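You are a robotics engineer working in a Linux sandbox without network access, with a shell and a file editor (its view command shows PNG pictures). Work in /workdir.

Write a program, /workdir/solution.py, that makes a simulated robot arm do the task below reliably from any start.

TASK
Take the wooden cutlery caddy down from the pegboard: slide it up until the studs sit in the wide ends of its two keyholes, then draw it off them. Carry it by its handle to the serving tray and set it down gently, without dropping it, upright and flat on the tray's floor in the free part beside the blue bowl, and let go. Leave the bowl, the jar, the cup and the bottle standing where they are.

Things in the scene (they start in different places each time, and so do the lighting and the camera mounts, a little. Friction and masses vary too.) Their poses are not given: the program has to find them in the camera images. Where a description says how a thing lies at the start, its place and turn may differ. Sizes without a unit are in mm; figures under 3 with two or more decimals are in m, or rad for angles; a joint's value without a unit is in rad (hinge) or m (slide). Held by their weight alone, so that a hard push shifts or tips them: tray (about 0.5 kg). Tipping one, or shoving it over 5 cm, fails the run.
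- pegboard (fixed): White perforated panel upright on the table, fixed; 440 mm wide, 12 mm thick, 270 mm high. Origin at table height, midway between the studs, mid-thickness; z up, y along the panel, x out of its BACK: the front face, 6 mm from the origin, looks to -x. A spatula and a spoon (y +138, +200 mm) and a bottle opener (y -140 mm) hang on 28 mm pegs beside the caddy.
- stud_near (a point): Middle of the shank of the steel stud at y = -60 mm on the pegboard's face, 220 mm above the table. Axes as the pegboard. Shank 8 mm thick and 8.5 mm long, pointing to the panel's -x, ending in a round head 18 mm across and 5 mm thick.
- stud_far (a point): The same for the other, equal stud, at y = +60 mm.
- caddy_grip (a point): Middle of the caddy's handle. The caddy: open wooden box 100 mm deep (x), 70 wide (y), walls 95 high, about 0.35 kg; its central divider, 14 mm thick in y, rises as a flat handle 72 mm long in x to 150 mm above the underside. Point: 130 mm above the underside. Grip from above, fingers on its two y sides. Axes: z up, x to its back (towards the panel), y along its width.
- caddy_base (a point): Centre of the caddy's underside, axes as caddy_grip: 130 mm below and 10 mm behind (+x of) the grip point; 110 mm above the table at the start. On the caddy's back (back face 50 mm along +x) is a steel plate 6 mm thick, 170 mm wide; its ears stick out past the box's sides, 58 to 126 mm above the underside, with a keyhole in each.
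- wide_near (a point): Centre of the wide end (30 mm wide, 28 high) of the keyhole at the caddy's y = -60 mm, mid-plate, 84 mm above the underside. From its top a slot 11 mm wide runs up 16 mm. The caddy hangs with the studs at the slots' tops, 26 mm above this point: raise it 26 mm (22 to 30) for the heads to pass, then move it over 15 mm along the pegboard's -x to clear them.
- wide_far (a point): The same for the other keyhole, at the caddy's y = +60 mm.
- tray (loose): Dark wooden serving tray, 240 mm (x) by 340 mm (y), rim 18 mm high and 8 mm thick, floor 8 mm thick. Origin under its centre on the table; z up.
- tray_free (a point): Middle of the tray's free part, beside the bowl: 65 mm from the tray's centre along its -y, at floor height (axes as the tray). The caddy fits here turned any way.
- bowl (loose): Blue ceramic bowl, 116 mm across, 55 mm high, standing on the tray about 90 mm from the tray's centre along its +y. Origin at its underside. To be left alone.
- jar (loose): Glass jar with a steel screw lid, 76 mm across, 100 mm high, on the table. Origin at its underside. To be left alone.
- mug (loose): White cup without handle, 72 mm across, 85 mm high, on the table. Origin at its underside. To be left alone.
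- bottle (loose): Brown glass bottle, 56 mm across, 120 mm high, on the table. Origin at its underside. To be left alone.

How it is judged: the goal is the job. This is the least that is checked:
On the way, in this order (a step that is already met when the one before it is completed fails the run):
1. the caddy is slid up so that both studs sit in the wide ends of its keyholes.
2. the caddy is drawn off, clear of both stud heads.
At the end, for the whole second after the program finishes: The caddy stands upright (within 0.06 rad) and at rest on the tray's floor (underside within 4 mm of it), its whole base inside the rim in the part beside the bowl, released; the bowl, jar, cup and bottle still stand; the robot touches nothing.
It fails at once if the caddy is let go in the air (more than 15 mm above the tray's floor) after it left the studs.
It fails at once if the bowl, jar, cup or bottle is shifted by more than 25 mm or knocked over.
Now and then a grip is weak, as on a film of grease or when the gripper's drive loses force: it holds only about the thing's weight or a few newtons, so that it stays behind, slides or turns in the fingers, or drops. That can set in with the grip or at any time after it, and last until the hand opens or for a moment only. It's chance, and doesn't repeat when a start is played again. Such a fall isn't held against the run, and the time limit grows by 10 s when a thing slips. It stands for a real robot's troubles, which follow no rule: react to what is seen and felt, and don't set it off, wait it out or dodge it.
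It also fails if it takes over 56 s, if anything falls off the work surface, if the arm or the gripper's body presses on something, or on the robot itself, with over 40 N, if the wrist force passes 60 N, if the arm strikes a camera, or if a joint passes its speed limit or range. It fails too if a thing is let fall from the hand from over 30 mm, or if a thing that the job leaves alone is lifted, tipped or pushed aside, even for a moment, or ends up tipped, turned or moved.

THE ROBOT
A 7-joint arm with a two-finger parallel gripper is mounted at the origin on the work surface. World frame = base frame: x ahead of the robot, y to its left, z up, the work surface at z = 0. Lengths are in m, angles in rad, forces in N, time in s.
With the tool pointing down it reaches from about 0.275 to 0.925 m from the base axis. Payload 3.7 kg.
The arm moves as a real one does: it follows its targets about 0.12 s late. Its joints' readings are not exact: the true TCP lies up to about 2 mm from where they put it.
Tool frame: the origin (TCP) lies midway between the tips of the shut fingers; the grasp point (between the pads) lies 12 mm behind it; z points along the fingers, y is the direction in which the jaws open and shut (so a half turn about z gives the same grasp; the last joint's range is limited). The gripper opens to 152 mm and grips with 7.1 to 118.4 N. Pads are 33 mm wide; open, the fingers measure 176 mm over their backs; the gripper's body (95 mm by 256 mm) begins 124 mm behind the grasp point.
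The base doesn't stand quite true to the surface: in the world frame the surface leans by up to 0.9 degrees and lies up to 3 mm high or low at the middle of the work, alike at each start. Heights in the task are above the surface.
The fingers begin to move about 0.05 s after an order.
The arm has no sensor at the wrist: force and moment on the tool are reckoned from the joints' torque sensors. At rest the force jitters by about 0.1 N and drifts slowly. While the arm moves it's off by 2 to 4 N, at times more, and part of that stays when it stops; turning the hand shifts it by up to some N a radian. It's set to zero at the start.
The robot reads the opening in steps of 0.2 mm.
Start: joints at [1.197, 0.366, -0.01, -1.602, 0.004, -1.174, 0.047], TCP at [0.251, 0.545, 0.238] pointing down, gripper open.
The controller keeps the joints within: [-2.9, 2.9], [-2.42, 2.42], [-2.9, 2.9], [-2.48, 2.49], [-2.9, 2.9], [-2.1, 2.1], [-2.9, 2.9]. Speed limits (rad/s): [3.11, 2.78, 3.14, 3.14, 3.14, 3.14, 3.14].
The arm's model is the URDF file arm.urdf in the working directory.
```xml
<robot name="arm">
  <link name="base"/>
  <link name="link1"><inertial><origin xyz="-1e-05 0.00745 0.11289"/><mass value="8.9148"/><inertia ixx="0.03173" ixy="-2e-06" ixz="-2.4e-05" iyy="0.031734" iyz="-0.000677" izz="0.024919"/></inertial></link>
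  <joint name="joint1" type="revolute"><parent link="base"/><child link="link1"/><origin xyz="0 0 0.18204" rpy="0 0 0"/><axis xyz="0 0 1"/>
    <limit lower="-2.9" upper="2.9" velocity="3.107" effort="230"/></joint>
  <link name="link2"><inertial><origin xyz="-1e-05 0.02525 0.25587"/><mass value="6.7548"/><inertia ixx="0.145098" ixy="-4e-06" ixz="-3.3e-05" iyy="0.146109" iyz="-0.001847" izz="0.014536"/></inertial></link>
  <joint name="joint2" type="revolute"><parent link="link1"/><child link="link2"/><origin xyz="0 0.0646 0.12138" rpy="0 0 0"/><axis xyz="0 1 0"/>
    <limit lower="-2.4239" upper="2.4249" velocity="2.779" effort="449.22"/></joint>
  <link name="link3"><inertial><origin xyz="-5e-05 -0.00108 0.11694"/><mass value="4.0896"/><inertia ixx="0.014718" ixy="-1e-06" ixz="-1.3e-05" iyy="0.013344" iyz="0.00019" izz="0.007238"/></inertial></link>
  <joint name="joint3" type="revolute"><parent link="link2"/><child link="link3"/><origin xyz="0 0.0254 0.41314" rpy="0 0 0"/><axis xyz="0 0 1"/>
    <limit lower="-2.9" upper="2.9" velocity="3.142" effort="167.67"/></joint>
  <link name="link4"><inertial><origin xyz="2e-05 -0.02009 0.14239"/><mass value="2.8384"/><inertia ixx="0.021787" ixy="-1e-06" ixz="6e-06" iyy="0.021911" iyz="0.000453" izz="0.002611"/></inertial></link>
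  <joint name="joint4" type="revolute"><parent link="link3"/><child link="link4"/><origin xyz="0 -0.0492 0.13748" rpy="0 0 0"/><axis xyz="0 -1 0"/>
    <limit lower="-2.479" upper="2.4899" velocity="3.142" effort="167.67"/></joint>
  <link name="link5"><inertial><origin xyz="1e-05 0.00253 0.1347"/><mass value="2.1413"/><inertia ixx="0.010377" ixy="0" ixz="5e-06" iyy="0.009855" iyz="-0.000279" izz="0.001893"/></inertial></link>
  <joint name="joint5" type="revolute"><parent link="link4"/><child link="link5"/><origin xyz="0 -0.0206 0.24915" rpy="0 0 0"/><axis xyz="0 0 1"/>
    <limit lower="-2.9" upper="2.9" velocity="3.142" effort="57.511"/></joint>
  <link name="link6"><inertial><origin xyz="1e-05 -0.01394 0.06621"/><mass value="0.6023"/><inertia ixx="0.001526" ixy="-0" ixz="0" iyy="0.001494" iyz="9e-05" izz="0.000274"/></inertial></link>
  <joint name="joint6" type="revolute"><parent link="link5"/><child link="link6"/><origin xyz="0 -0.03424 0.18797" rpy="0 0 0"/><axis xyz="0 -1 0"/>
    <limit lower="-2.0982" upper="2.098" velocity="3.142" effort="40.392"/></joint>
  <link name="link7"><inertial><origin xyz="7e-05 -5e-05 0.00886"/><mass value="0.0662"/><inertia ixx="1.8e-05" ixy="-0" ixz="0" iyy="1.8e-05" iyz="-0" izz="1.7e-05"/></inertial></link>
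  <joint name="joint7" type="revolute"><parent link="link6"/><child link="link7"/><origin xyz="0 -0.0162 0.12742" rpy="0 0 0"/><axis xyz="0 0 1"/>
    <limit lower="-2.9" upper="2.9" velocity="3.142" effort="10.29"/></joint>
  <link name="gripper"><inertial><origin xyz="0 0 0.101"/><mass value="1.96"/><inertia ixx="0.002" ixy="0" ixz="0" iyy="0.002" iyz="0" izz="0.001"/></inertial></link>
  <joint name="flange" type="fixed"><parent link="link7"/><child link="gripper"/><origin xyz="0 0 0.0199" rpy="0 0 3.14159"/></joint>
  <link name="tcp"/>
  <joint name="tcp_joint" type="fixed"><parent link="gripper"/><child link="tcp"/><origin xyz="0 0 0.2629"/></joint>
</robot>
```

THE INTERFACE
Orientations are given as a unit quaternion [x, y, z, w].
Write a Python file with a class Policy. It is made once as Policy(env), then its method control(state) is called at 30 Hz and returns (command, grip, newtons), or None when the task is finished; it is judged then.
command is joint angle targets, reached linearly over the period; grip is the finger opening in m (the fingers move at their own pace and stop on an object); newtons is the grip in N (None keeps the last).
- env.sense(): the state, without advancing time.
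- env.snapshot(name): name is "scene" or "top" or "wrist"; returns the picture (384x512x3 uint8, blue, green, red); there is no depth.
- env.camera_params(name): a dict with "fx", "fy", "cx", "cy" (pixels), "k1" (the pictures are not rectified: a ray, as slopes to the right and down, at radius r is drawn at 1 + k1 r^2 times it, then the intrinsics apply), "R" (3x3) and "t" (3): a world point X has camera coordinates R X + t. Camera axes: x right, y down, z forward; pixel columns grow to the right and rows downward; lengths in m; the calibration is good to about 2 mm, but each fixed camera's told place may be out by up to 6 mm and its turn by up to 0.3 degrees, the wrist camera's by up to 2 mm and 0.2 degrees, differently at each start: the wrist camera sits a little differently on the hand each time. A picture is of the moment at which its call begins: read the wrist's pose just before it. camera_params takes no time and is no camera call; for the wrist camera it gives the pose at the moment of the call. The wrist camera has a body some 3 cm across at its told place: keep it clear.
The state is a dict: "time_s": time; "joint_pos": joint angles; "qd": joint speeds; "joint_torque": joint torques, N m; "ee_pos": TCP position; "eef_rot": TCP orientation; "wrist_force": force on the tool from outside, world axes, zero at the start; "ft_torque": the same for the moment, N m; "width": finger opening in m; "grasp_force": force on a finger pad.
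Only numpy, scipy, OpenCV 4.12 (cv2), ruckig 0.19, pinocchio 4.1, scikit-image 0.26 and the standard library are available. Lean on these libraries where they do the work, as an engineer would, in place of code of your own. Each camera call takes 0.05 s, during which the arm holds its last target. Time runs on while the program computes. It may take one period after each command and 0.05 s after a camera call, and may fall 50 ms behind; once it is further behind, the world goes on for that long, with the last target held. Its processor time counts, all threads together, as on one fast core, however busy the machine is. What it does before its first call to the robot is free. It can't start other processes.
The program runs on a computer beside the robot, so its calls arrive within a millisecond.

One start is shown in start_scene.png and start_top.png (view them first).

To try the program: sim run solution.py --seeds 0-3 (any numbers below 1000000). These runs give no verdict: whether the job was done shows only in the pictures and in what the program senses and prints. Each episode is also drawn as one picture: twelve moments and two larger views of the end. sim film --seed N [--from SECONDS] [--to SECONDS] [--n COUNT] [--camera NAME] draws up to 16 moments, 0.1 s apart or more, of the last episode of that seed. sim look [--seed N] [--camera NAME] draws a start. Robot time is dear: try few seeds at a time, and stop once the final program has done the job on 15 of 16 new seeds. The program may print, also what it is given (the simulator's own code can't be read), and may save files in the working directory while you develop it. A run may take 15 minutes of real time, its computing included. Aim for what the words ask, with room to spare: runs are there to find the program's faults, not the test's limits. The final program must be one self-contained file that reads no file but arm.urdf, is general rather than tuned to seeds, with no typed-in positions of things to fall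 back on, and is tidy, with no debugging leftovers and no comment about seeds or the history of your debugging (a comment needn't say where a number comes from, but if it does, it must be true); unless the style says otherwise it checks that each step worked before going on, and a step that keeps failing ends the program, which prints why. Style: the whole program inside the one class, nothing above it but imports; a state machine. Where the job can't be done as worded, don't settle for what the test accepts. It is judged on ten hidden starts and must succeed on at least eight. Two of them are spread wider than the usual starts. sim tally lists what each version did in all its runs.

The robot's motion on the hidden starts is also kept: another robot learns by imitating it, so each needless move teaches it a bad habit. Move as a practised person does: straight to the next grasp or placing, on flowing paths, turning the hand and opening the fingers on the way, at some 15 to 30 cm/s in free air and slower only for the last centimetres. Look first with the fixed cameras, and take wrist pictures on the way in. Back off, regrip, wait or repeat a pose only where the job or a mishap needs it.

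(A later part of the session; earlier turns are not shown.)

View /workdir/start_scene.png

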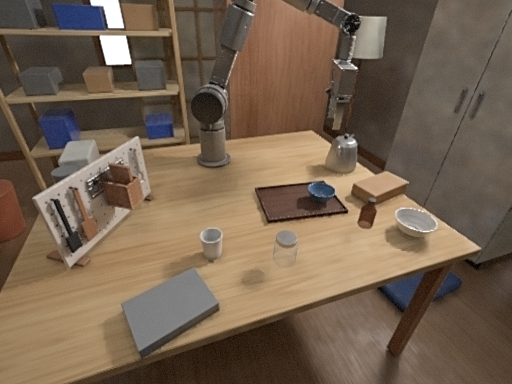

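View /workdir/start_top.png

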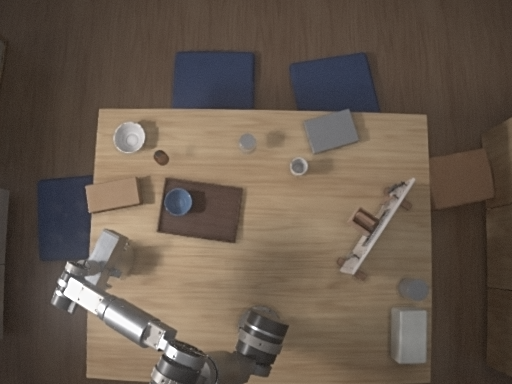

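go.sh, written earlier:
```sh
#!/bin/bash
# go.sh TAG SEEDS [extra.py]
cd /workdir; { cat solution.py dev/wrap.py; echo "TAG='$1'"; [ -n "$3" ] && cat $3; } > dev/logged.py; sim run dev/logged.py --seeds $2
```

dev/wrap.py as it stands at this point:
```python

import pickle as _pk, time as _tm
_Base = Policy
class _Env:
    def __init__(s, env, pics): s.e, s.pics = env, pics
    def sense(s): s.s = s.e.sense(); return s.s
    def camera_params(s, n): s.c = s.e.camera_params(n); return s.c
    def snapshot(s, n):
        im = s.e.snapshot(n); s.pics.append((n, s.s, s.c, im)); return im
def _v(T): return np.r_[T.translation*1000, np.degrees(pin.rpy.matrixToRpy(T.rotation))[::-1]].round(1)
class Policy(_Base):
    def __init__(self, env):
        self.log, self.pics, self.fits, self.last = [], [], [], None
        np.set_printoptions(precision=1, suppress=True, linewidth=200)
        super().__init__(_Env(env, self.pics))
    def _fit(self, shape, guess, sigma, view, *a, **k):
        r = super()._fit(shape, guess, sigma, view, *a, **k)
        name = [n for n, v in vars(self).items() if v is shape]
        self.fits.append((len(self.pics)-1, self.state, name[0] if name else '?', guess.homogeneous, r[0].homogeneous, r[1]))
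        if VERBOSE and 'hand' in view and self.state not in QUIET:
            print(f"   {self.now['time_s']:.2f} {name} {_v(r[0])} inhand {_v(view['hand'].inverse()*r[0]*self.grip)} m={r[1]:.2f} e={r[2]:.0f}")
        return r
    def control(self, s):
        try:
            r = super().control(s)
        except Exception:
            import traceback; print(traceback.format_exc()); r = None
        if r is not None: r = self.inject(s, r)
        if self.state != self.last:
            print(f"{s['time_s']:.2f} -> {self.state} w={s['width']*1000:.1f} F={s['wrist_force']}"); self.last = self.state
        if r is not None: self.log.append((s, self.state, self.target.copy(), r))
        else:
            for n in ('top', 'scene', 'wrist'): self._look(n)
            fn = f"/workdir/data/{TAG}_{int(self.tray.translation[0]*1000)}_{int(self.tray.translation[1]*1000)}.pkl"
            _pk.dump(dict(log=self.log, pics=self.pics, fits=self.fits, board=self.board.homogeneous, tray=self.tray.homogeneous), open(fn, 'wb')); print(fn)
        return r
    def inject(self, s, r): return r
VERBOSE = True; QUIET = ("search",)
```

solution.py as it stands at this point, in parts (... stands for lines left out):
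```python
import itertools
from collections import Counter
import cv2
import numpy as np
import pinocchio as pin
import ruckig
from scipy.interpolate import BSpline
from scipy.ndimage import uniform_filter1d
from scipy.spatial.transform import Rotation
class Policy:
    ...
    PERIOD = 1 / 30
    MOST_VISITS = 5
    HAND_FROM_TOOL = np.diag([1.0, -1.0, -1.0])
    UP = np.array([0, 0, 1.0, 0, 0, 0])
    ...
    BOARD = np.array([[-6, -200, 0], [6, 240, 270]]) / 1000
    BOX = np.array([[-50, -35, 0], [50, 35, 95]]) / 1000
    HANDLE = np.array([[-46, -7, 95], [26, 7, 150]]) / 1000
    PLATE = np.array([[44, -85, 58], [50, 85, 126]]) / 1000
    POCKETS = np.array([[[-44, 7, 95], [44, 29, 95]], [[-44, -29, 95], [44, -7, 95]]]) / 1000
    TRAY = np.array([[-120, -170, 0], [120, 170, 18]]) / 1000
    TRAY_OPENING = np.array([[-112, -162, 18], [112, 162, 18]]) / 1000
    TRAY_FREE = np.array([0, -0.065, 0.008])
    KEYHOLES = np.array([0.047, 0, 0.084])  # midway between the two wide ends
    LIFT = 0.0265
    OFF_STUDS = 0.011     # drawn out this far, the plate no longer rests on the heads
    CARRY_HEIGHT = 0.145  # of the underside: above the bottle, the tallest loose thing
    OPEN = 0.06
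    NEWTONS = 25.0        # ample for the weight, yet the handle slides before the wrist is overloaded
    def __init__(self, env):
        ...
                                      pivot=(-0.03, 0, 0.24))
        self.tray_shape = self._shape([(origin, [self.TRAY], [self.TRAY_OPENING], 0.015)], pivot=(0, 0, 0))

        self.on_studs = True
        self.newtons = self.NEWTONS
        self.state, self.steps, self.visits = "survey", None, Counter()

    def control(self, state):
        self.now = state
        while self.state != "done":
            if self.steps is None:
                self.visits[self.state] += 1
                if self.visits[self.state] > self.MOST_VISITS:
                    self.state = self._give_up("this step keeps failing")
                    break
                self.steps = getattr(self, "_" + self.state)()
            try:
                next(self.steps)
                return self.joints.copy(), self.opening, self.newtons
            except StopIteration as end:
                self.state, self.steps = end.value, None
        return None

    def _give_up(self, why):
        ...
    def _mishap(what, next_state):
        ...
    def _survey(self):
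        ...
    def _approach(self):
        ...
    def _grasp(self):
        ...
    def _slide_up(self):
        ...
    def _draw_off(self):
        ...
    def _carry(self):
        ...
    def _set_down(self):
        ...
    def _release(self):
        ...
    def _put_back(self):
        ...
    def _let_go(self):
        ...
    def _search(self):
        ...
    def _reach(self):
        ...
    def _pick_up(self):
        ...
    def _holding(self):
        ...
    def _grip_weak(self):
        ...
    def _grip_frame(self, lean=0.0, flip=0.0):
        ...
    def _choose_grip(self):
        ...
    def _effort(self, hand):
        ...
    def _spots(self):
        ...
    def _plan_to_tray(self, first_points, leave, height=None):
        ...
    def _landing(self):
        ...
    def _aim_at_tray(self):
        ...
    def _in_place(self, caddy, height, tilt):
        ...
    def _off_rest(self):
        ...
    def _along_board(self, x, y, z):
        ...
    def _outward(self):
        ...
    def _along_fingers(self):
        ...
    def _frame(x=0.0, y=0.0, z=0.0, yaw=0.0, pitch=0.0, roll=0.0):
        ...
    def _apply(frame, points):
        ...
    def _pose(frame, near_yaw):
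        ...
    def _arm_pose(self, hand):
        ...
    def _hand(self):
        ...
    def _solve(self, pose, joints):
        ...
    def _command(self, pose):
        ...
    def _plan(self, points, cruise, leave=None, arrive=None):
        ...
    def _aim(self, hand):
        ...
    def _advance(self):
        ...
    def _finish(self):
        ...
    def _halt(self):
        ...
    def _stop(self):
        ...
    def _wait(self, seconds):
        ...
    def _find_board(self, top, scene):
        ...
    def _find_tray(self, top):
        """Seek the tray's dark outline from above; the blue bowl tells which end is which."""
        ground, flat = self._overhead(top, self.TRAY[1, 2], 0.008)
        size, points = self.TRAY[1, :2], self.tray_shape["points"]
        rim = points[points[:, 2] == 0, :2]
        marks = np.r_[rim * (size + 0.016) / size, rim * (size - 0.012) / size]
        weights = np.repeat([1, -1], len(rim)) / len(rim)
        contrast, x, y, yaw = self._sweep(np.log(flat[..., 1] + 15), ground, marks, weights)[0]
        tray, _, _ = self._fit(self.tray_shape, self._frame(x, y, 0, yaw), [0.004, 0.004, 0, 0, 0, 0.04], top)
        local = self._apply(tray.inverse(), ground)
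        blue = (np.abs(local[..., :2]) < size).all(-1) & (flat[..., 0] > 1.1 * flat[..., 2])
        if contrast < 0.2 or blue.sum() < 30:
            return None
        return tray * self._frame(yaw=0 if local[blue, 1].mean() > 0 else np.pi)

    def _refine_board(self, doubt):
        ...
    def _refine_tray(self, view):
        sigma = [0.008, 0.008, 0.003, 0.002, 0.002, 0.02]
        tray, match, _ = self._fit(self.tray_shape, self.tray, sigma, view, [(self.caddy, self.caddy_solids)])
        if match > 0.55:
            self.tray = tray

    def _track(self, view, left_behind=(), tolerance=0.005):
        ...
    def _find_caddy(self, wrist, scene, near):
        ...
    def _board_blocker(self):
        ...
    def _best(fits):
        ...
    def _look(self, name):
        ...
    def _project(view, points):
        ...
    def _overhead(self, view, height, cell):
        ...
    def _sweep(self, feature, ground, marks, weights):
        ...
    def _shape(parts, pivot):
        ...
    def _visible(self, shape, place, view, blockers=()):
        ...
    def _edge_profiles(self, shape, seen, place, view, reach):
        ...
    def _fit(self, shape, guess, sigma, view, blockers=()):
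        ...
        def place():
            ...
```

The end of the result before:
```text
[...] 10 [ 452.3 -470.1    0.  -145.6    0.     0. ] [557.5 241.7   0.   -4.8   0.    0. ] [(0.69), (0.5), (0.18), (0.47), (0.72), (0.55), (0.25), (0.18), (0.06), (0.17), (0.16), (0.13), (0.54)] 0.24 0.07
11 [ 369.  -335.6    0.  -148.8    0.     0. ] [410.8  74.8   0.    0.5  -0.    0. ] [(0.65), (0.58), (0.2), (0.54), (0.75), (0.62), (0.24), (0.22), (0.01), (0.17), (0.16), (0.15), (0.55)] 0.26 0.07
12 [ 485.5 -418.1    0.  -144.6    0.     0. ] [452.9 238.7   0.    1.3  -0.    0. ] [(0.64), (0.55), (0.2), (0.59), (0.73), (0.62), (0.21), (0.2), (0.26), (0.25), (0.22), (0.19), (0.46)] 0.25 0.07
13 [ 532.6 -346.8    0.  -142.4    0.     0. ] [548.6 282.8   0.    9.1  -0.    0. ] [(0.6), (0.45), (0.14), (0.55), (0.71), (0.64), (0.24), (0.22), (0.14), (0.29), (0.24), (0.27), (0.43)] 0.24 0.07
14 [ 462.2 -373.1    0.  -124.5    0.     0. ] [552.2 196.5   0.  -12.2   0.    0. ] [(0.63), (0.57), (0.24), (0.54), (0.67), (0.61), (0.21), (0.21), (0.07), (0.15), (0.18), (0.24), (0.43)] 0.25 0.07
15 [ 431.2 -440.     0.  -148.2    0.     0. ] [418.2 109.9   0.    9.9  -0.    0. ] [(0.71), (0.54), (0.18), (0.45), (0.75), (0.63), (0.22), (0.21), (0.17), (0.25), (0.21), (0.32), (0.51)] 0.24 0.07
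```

```bash
cd /workdir; python - <<'E'
s=open('solution.py').read()
s=s.replace("[0.004, 0.004, 0, 0, 0, 0.04], top)","[0.001, 0.001, 0, 0, 0, 0.04], top)")
s=s.replace("sigma = [0.008, 0.008, 0.003, 0.002, 0.002, 0.02]","sigma = [0.012, 0.012, 0.003, 0.002, 0.002, 0.02]")
open('solution.py','w').write(s)
s=open('dev/wrap.py').read()
s=s.replace("if VERBOSE and 'hand' in view and self.state not in QUIET:","if VERBOSE and 'hand' in view and self.state not in QUIET and not self.tracking:")
s=s.replace("    def control(self","""    tracking = False
    def _track(self, view, *a, **k):
        n = len(self.fits); self.tracking = True; r = super()._track(view, *a, **k); self.tracking = False
        f = self.fits[n:]; b = max(f[1:], key=lambda x: x[6])
        ih = lambda x: f"{_v(view['hand'].inverse()*pin.SE3(x[4])*self.grip)[[0,2,4]]} {x[5]:.2f} {x[6]:.0f}"
        print(f"   {self.now['time_s']:.2f} track slipped={r} steady {ih(f[0])} moved {ih(b)} n={len(f)} off={np.array(self._off_rest())*1000 if self.on_studs else ''} tray={(self.tray.actInv(self.caddy.translation)-self.TRAY_FREE)*1000 if self.state=='set_down' else ''}")
        return r
    def control(self""").replace("r[0].homogeneous, r[1]))","r[0].homogeneous, r[1], r[2]))")
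s=s.replace("            r = super().control(s)","            r = super().control(self.fake(s))").replace("    def inject","    def fake(self, s): return s\n    def inject")
s=s.replace("            for n in ('top'","""            pk = {}
            for (x, st, _, _), (y, *_) in zip(self.log[1:], self.log):
                b = pk.setdefault(st, [y['wrist_force'], 0]); b[1] = max(b[1], np.linalg.norm(x['wrist_force']-b[0]))
            print('force change', {k: round(float(v[1])) for k, v in pk.items()})
            for n in ('top'""")
open('dev/wrap.py','w').write(s)
s=open('dev/show.py').read().replace("g,r,m in","g,r,m,e in");open('dev/show.py','w').write(s)
E
dev/go.sh b 4-7
```

```text
seed 4: ran (15.05 s, 0.28 s of it while the program computed)
  peaks (forces smoothed over 0.04 s; joint_speed as a share of its limit): {'wrist_N': 15.04, 'joint_speed': 0.22}
  printed:
    0.00 -> approach w=152.4 F=[0. 0. 0.]
       4.12 ['rack_shape'] [ 522.3 -351.3   -7.5 -146.6    0.2    0.1] inhand [ 131.6   21.  -228.1   -6.3    1.    -0. ] m=0.79 e=800
       4.50 ['rack_shape'] [ 522.5 -351.2   -7.9 -146.6    0.2    0.1] inhand [  72.8    0.3 -208.2    0.3    1.2   -0. ] m=0.78 e=698
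    5.18 -> grasp w=59.9 F=[6.1 2.9 0.4]
       5.65 ['caddy_shape'] [ 568.5 -321.3  100.7 -146.7   -1.1    0.1] inhand [ 0.4  0.5 -0.3 -0.  -0.1 -0.1] m=0.93 e=241
    5.65 -> slide_up w=13.9 F=[6.2 2.6 3.1]
       6.50 track slipped=True steady [ 2.1 -1.6  0.1] 0.70 161 moved [ -0.7 -22.9  -0.1] 0.89 216 n=4 off=[-0.7 -0.4  2.5] tray=
    Mishap: the grip gave way on the way up.
    6.50 -> put_back w=13.9 F=[ 5.4  2.1 -2.6]
    6.68 -> let_go w=13.9 F=[ 5.2  2.1 -2.7]
       7.02 ['caddy_shape'] [ 567.9 -321.3  101.  -146.7   -1.4    0.4] inhand [ -0.7  -0.1 -26.   -0.1  -0.3   0.2] m=0.86 e=313
       7.02 ['caddy_shape'] [ 568.  -321.3  100.4 -146.7   -1.4    0.4] inhand [ -0.8  -0.1 -26.6  -0.1  -0.3   0.3] m=0.86 e=315
    7.02 -> reach w=58.2 F=[ 6.1  1.8 -0.7]
    7.73 -> grasp w=59.9 F=[ 6.4  2.3 -0.1]
       8.20 ['caddy_shape'] [ 567.9 -321.6  100.6 -146.7   -1.4    0.4] inhand [ 0.4  0.3 -0.2 -0.  -0.  -0. ] m=0.91 e=234
    8.20 -> slide_up w=13.9 F=[7.  2.8 2.8]
       9.05 track slipped=False steady [ 0.6 -0.  -0.1] 0.68 227 moved [ 0.4 -0.1 -0.1] 0.74 256 n=4 off=[-0.9 -1.3 25.2] tray=
    9.05 -> draw_off w=13.9 F=[ 5.6  1.8 -4. ]
       9.63 track slipped=False steady [-0.   0.   0.9] 0.80 350 moved [-0.   0.   1.1] 0.85 398 n=5 off=[16.1  0.3 31.5] tray=
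    9.63 -> carry w=13.9 F=[ 5.6  0.2 -2.4]
       11.42 track slipped=False steady [-0.2  1.4  0.8] 0.79 401 moved [-1.6  3.1  6.8] 0.82 351 n=2 off= tray=
       11.42 ['tray_shape'] [494.7 109.1  -7.2  -0.8   0.    0. ] inhand [ -84.2   -7.9 -103.4   92.     0.3    0.4] m=0.88 e=330
    11.70 -> set_down w=13.9 F=[ 4.7  3.3 -1.7]
       12.53 track slipped=False steady [0.  1.4 0.7] 0.74 390 moved [-1.2  4.6  6.5] 0.82 370 n=2 off= tray=[ 0.3  1.2 -0.8]
    12.53 -> release w=13.9 F=[ 3.6  8.7 16.9]
       13.55 ['caddy_shape'] [494.5  48.    0.9 -90.5   0.3   0.2] inhand [ -1.5   1.2 -57.8   0.2   0.3   0.2] m=0.84 e=520
    13.55 -> done w=59.9 F=[ 4.2  4.3 -1.6]
    force change {'approach': 9, 'grasp': 4, 'slide_up': 12, 'put_back': 0, 'let_go': 2, 'reach': 3, 'draw_off': 3, 'carry': 6, 'set_down': 16, 'release': 17}
    /workdir/data/b_494_109.pkl
seed 5: ran (16.1 s, 0.23 s of it while the program computed)
  peaks (forces smoothed over 0.04 s; joint_speed as a share of its limit): {'wrist_N': 18.92, 'joint_speed': 0.18}
  printed:
    0.00 -> approach w=152.4 F=[0. 0. 0.]
       4.30 ['rack_shape'] [ 430.1 -451.6   -7.8 -141.     0.2   -0. ] inhand [ 139.6   12.6 -228.5   -5.7    1.1   -0.2] m=0.76 e=829
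       4.65 ['rack_shape'] [ 430.1 -451.6   -8.8 -141.     0.1    0.1] inhand [  77.    -2.8 -214.3    0.2    1.1   -0.3] m=0.79 e=783
    5.37 -> grasp w=59.9 F=[ 1.9 -4.9  0.5]
       5.83 ['caddy_shape'] [ 473.  -416.6   99.4 -141.1   -1.1    0.1] inhand [ 0.3 -0.2 -0.5 -0.1 -0.  -0. ] m=0.75 e=213
    5.83 -> slide_up w=13.9 F=[ 1.5 -5.2  1.6]
       6.68 track slipped=True steady [ 2.  -0.5  0. ] 0.57 143 moved [ -1.  -21.    0.3] 0.85 235 n=10 off=[ 0.4 -1.8 -2.5] tray=
    Mishap: the grip gave way on the way up.
    6.68 -> put_back w=14.1 F=[ 5.1 -9.2 -2. ]
    6.87 -> let_go w=13.9 F=[ 3.4 -8.1 -2.3]
       7.20 ['caddy_shape'] [ 471.8 -416.4   98.8 -141.1   -1.6    0.2] inhand [ -0.7   0.1 -26.6  -0.1  -0.4   0.3] m=0.74 e=289
       7.20 ['caddy_shape'] [ 471.6 -417.1   99.3 -141.1   -1.8    0.3] inhand [ -0.6   0.3 -26.2  -0.1  -0.6   0.4] m=0.82 e=300
    7.20 -> reach w=58.2 F=[ 0.7 -5.1 -1.8]
    7.92 -> grasp w=59.9 F=[ 0.2 -5.2  1.1]
       8.38 ['caddy_shape'] [ 471.4 -417.5   99.7 -141.1   -1.8    0.3] inhand [ 0.4 -0.1  0.1 -0.  -0.  -0.1] m=0.81 e=229
    8.38 -> slide_up w=13.9 F=[ 0.6 -5.4  3.5]
       9.23 track slipped=False steady [ 0.6 -0.3 -0. ] 0.59 215 moved [ 0.9 -0.7 -0.8] 0.60 219 n=10 off=[-1.5 -3.7 17.7] tray=
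    9.23 -> draw_off w=13.9 F=[ 5.1 -2.4 -3.9]
       9.82 track slipped=False steady [0.3 0.  1.2] 0.73 301 moved [0.4 0.4 1.6] 0.74 310 n=5 off=[15.3 -0.8 28.4] tray=
    9.82 -> carry w=13.9 F=[ 0.  -4.8 -2.8]
       12.47 track slipped=False steady [0.5 1.3 1.1] 0.73 338 moved [-0.5  4.4  6.7] 0.80 309 n=2 off= tray=
       12.47 ['tray_shape'] [420.1 251.5  -7.1  -7.7   0.    0. ] inhand [ -78.3  -11.3 -104.1   92.2    0.8   -0.1] m=0.94 e=402
    12.75 -> set_down w=13.9 F=[ 1.2 -3.4 -1.6]
       13.58 track slipped=False steady [0.6 1.7 1.2] 0.73 362 moved [-0.3  5.7  6.6] 0.85 372 n=2 off= tray=[-0.2  1.4 -0.9]
    13.58 -> release w=13.9 F=[ 0.2 -0.1 18.2]
       14.60 ['caddy_shape'] [411.2 191.6   1.4 -97.5   0.6  -0.1] inhand [ -2.2   0.7 -56.9   0.    0.5  -0. ] m=0.78 e=468
    14.60 -> done w=59.9 F=[ 1.7 -3.9 -1.5]
    force change {'approach': 7, 'grasp': 5, 'slide_up': 12, 'put_back': 1, 'let_go': 5, 'reach': 4, 'draw_off': 7, 'carry': 4, 'set_down': 5, 'release': 16}
    /workdir/data/b_420_251.pkl
seed 6: ran (13.18 s, 0.3 s of it while the program computed)
  peaks (forces smoothed over 0.04 s; joint_speed as a share of its limit): {'wrist_N': 18.13, 'joint_speed': 0.18}
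  printed:
    0.00 -> approach w=152.4 F=[0. 0. 0.]
       4.30 ['rack_shape'] [ 469.6 -428.1   -7.1 -138.3    0.1    0.1] inhand [ 150.4    5.4 -228.6   -7.1    1.    -0.1] m=0.77 e=858
       4.68 ['rack_shape'] [ 470.8 -427.7   -6.6 -138.5    0.2    0.3] inhand [  76.5   -1.1 -207.1   -0.1    1.3    0.2] m=0.79 e=779
    5.37 -> grasp w=59.9 F=[-5.5 -5.1  1.6]
       5.83 ['caddy_shape'] [ 511.7 -391.   102.  -138.4   -1.1    0.3] inhand [ 0.5 -0.1 -0.3  0.1 -0.  -0.1] m=0.93 e=270
    5.83 -> slide_up w=13.9 F=[-5.1 -3.7  7.1]
       6.68 track slipped=False steady [ 0.4 -0.5  0.1] 0.85 246 moved [ 0.4 -0.2  0.7] 0.69 263 n=4 off=[-1.2 -3.1 18.8] tray=
    6.68 -> draw_off w=13.9 F=[-1.8 -2.8 -6.1]
       7.30 track slipped=False steady [ 0.4 -0.3  0.8] 0.96 494 moved [ 0.5 -0.   1. ] 0.94 488 n=5 off=[15.9 -0.2 28.8] tray=
    7.30 -> carry w=13.9 F=[-5.5 -6.  -2.6]
       9.62 track slipped=False steady [0.4 0.8 0.2] 0.78 353 moved [-1.2  2.8  6.6] 0.80 313 n=2 off= tray=
       9.62 ['tray_shape'] [448.5 206.3  -5.9   9.9   0.    0. ] inhand [ -89.1   -8.9 -101.4   91.4    0.6    0.3] m=0.75 e=265
    9.87 -> set_down w=13.9 F=[-1.5 -5.9 -2.2]
       10.67 track slipped=False steady [0.5 1.8 0.6] 0.84 458 moved [-0.8  5.   6.5] 0.84 392 n=2 off= tray=[ 0.4  0.9 -0.3]
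    10.67 -> release w=13.9 F=[-4.8 -2.3 19.5]
       11.68 ['caddy_shape'] [460.1 145.1   3.4 -80.2   0.3   0.4] inhand [ -0.5   0.6 -57.2  -0.2   0.2   0.4] m=0.85 e=562
    11.68 -> done w=59.9 F=[-1.1 -6.9 -0.9]
    force change {'approach': 9, 'grasp': 6, 'slide_up': 15, 'draw_off': 7, 'carry': 6, 'set_down': 6, 'release': 17}
    /workdir/data/b_448_206.pkl
seed 7: ran (12.32 s, 0.28 s of it while the program computed)
  peaks (forces smoothed over 0.04 s; joint_speed as a share of its limit): {'wrist_N': 15.06, 'joint_speed': 0.26}
  printed:
    0.00 -> approach w=152.4 F=[0. 0. 0.]
       3.71 ['rack_shape'] [ 370.  -324.7   -6.9 -142.6    0.2    0.1] inhand [ 139.5   14.1 -226.1   -6.9    1.1   -0.1] m=0.81 e=898
       4.06 ['rack_shape'] [ 370.4 -324.5   -7.3 -142.6    0.3    0.1] inhand [  80.1    0.6 -212.7    0.1    1.1   -0.1] m=0.78 e=775
    4.78 -> grasp w=59.9 F=[-3.9 -1.   1.4]
       5.24 ['caddy_shape'] [ 414.  -292.1  101.9 -142.6   -1.1    0.2] inhand [ 0.9  0.9  0.5 -0.  -0.1 -0. ] m=0.85 e=267
    5.24 -> slide_up w=13.9 F=[-3.6  0.6  7.6]
       6.09 track slipped=False steady [ 1.   0.2 -0.2] 0.79 242 moved [ 1.5 -0.3 -1.2] 0.78 280 n=4 off=[-1.9 -1.8 23.6] tray=
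    6.09 -> draw_off w=13.9 F=[-3.5 -0.3 -4.3]
       6.67 track slipped=False steady [0.6 0.6 1. ] 0.85 431 moved [0.6 0.9 1.2] 0.86 437 n=5 off=[14.3  0.5 30.5] tray=
    6.67 -> carry w=13.9 F=[-3.9 -1.4 -2.3]
       8.72 track slipped=False steady [0.5 1.  0.2] 0.70 324 moved [-1.1  2.7  6.5] 0.73 293 n=2 off= tray=
       8.72 ['tray_shape'] [460.2 230.5  -5.1  -6.4   0.   -0. ] inhand [-83.9 -15.4 -99.7  91.    0.6   0.1] m=0.85 e=358
    8.97 -> set_down w=13.9 F=[-2.2 -2.  -1.8]
       9.81 track slipped=False steady [0.6 2.1 0.9] 0.78 438 moved [-0.7  4.8  6.4] 0.78 380 n=2 off= tray=[ 0.3  1.  -0.6]
    9.81 -> release w=13.9 F=[-5.5  1.5 17.7]
       10.82 ['caddy_shape'] [453.5 169.7   3.  -96.1   0.6   0.1] inhand [ -0.9   1.7 -57.4   0.3   0.5   0.1] m=0.76 e=474
    10.82 -> done w=59.9 F=[-3.5 -2.5 -0.6]
    force change {'approach': 6, 'grasp': 6, 'slide_up': 16, 'draw_off': 4, 'carry': 4, 'set_down': 15, 'release': 17}
    /workdir/data/b_460_230.pkl
seed 4 drawn, picture: /workdir/pics/film_27_4.png
seed 5 drawn, picture: /workdir/pics/film_27_5.png
seed 6 drawn, picture: /workdir/pics/film_27_6.png
seed 7 drawn, picture: /workdir/pics/film_27_7.png
4 run
```

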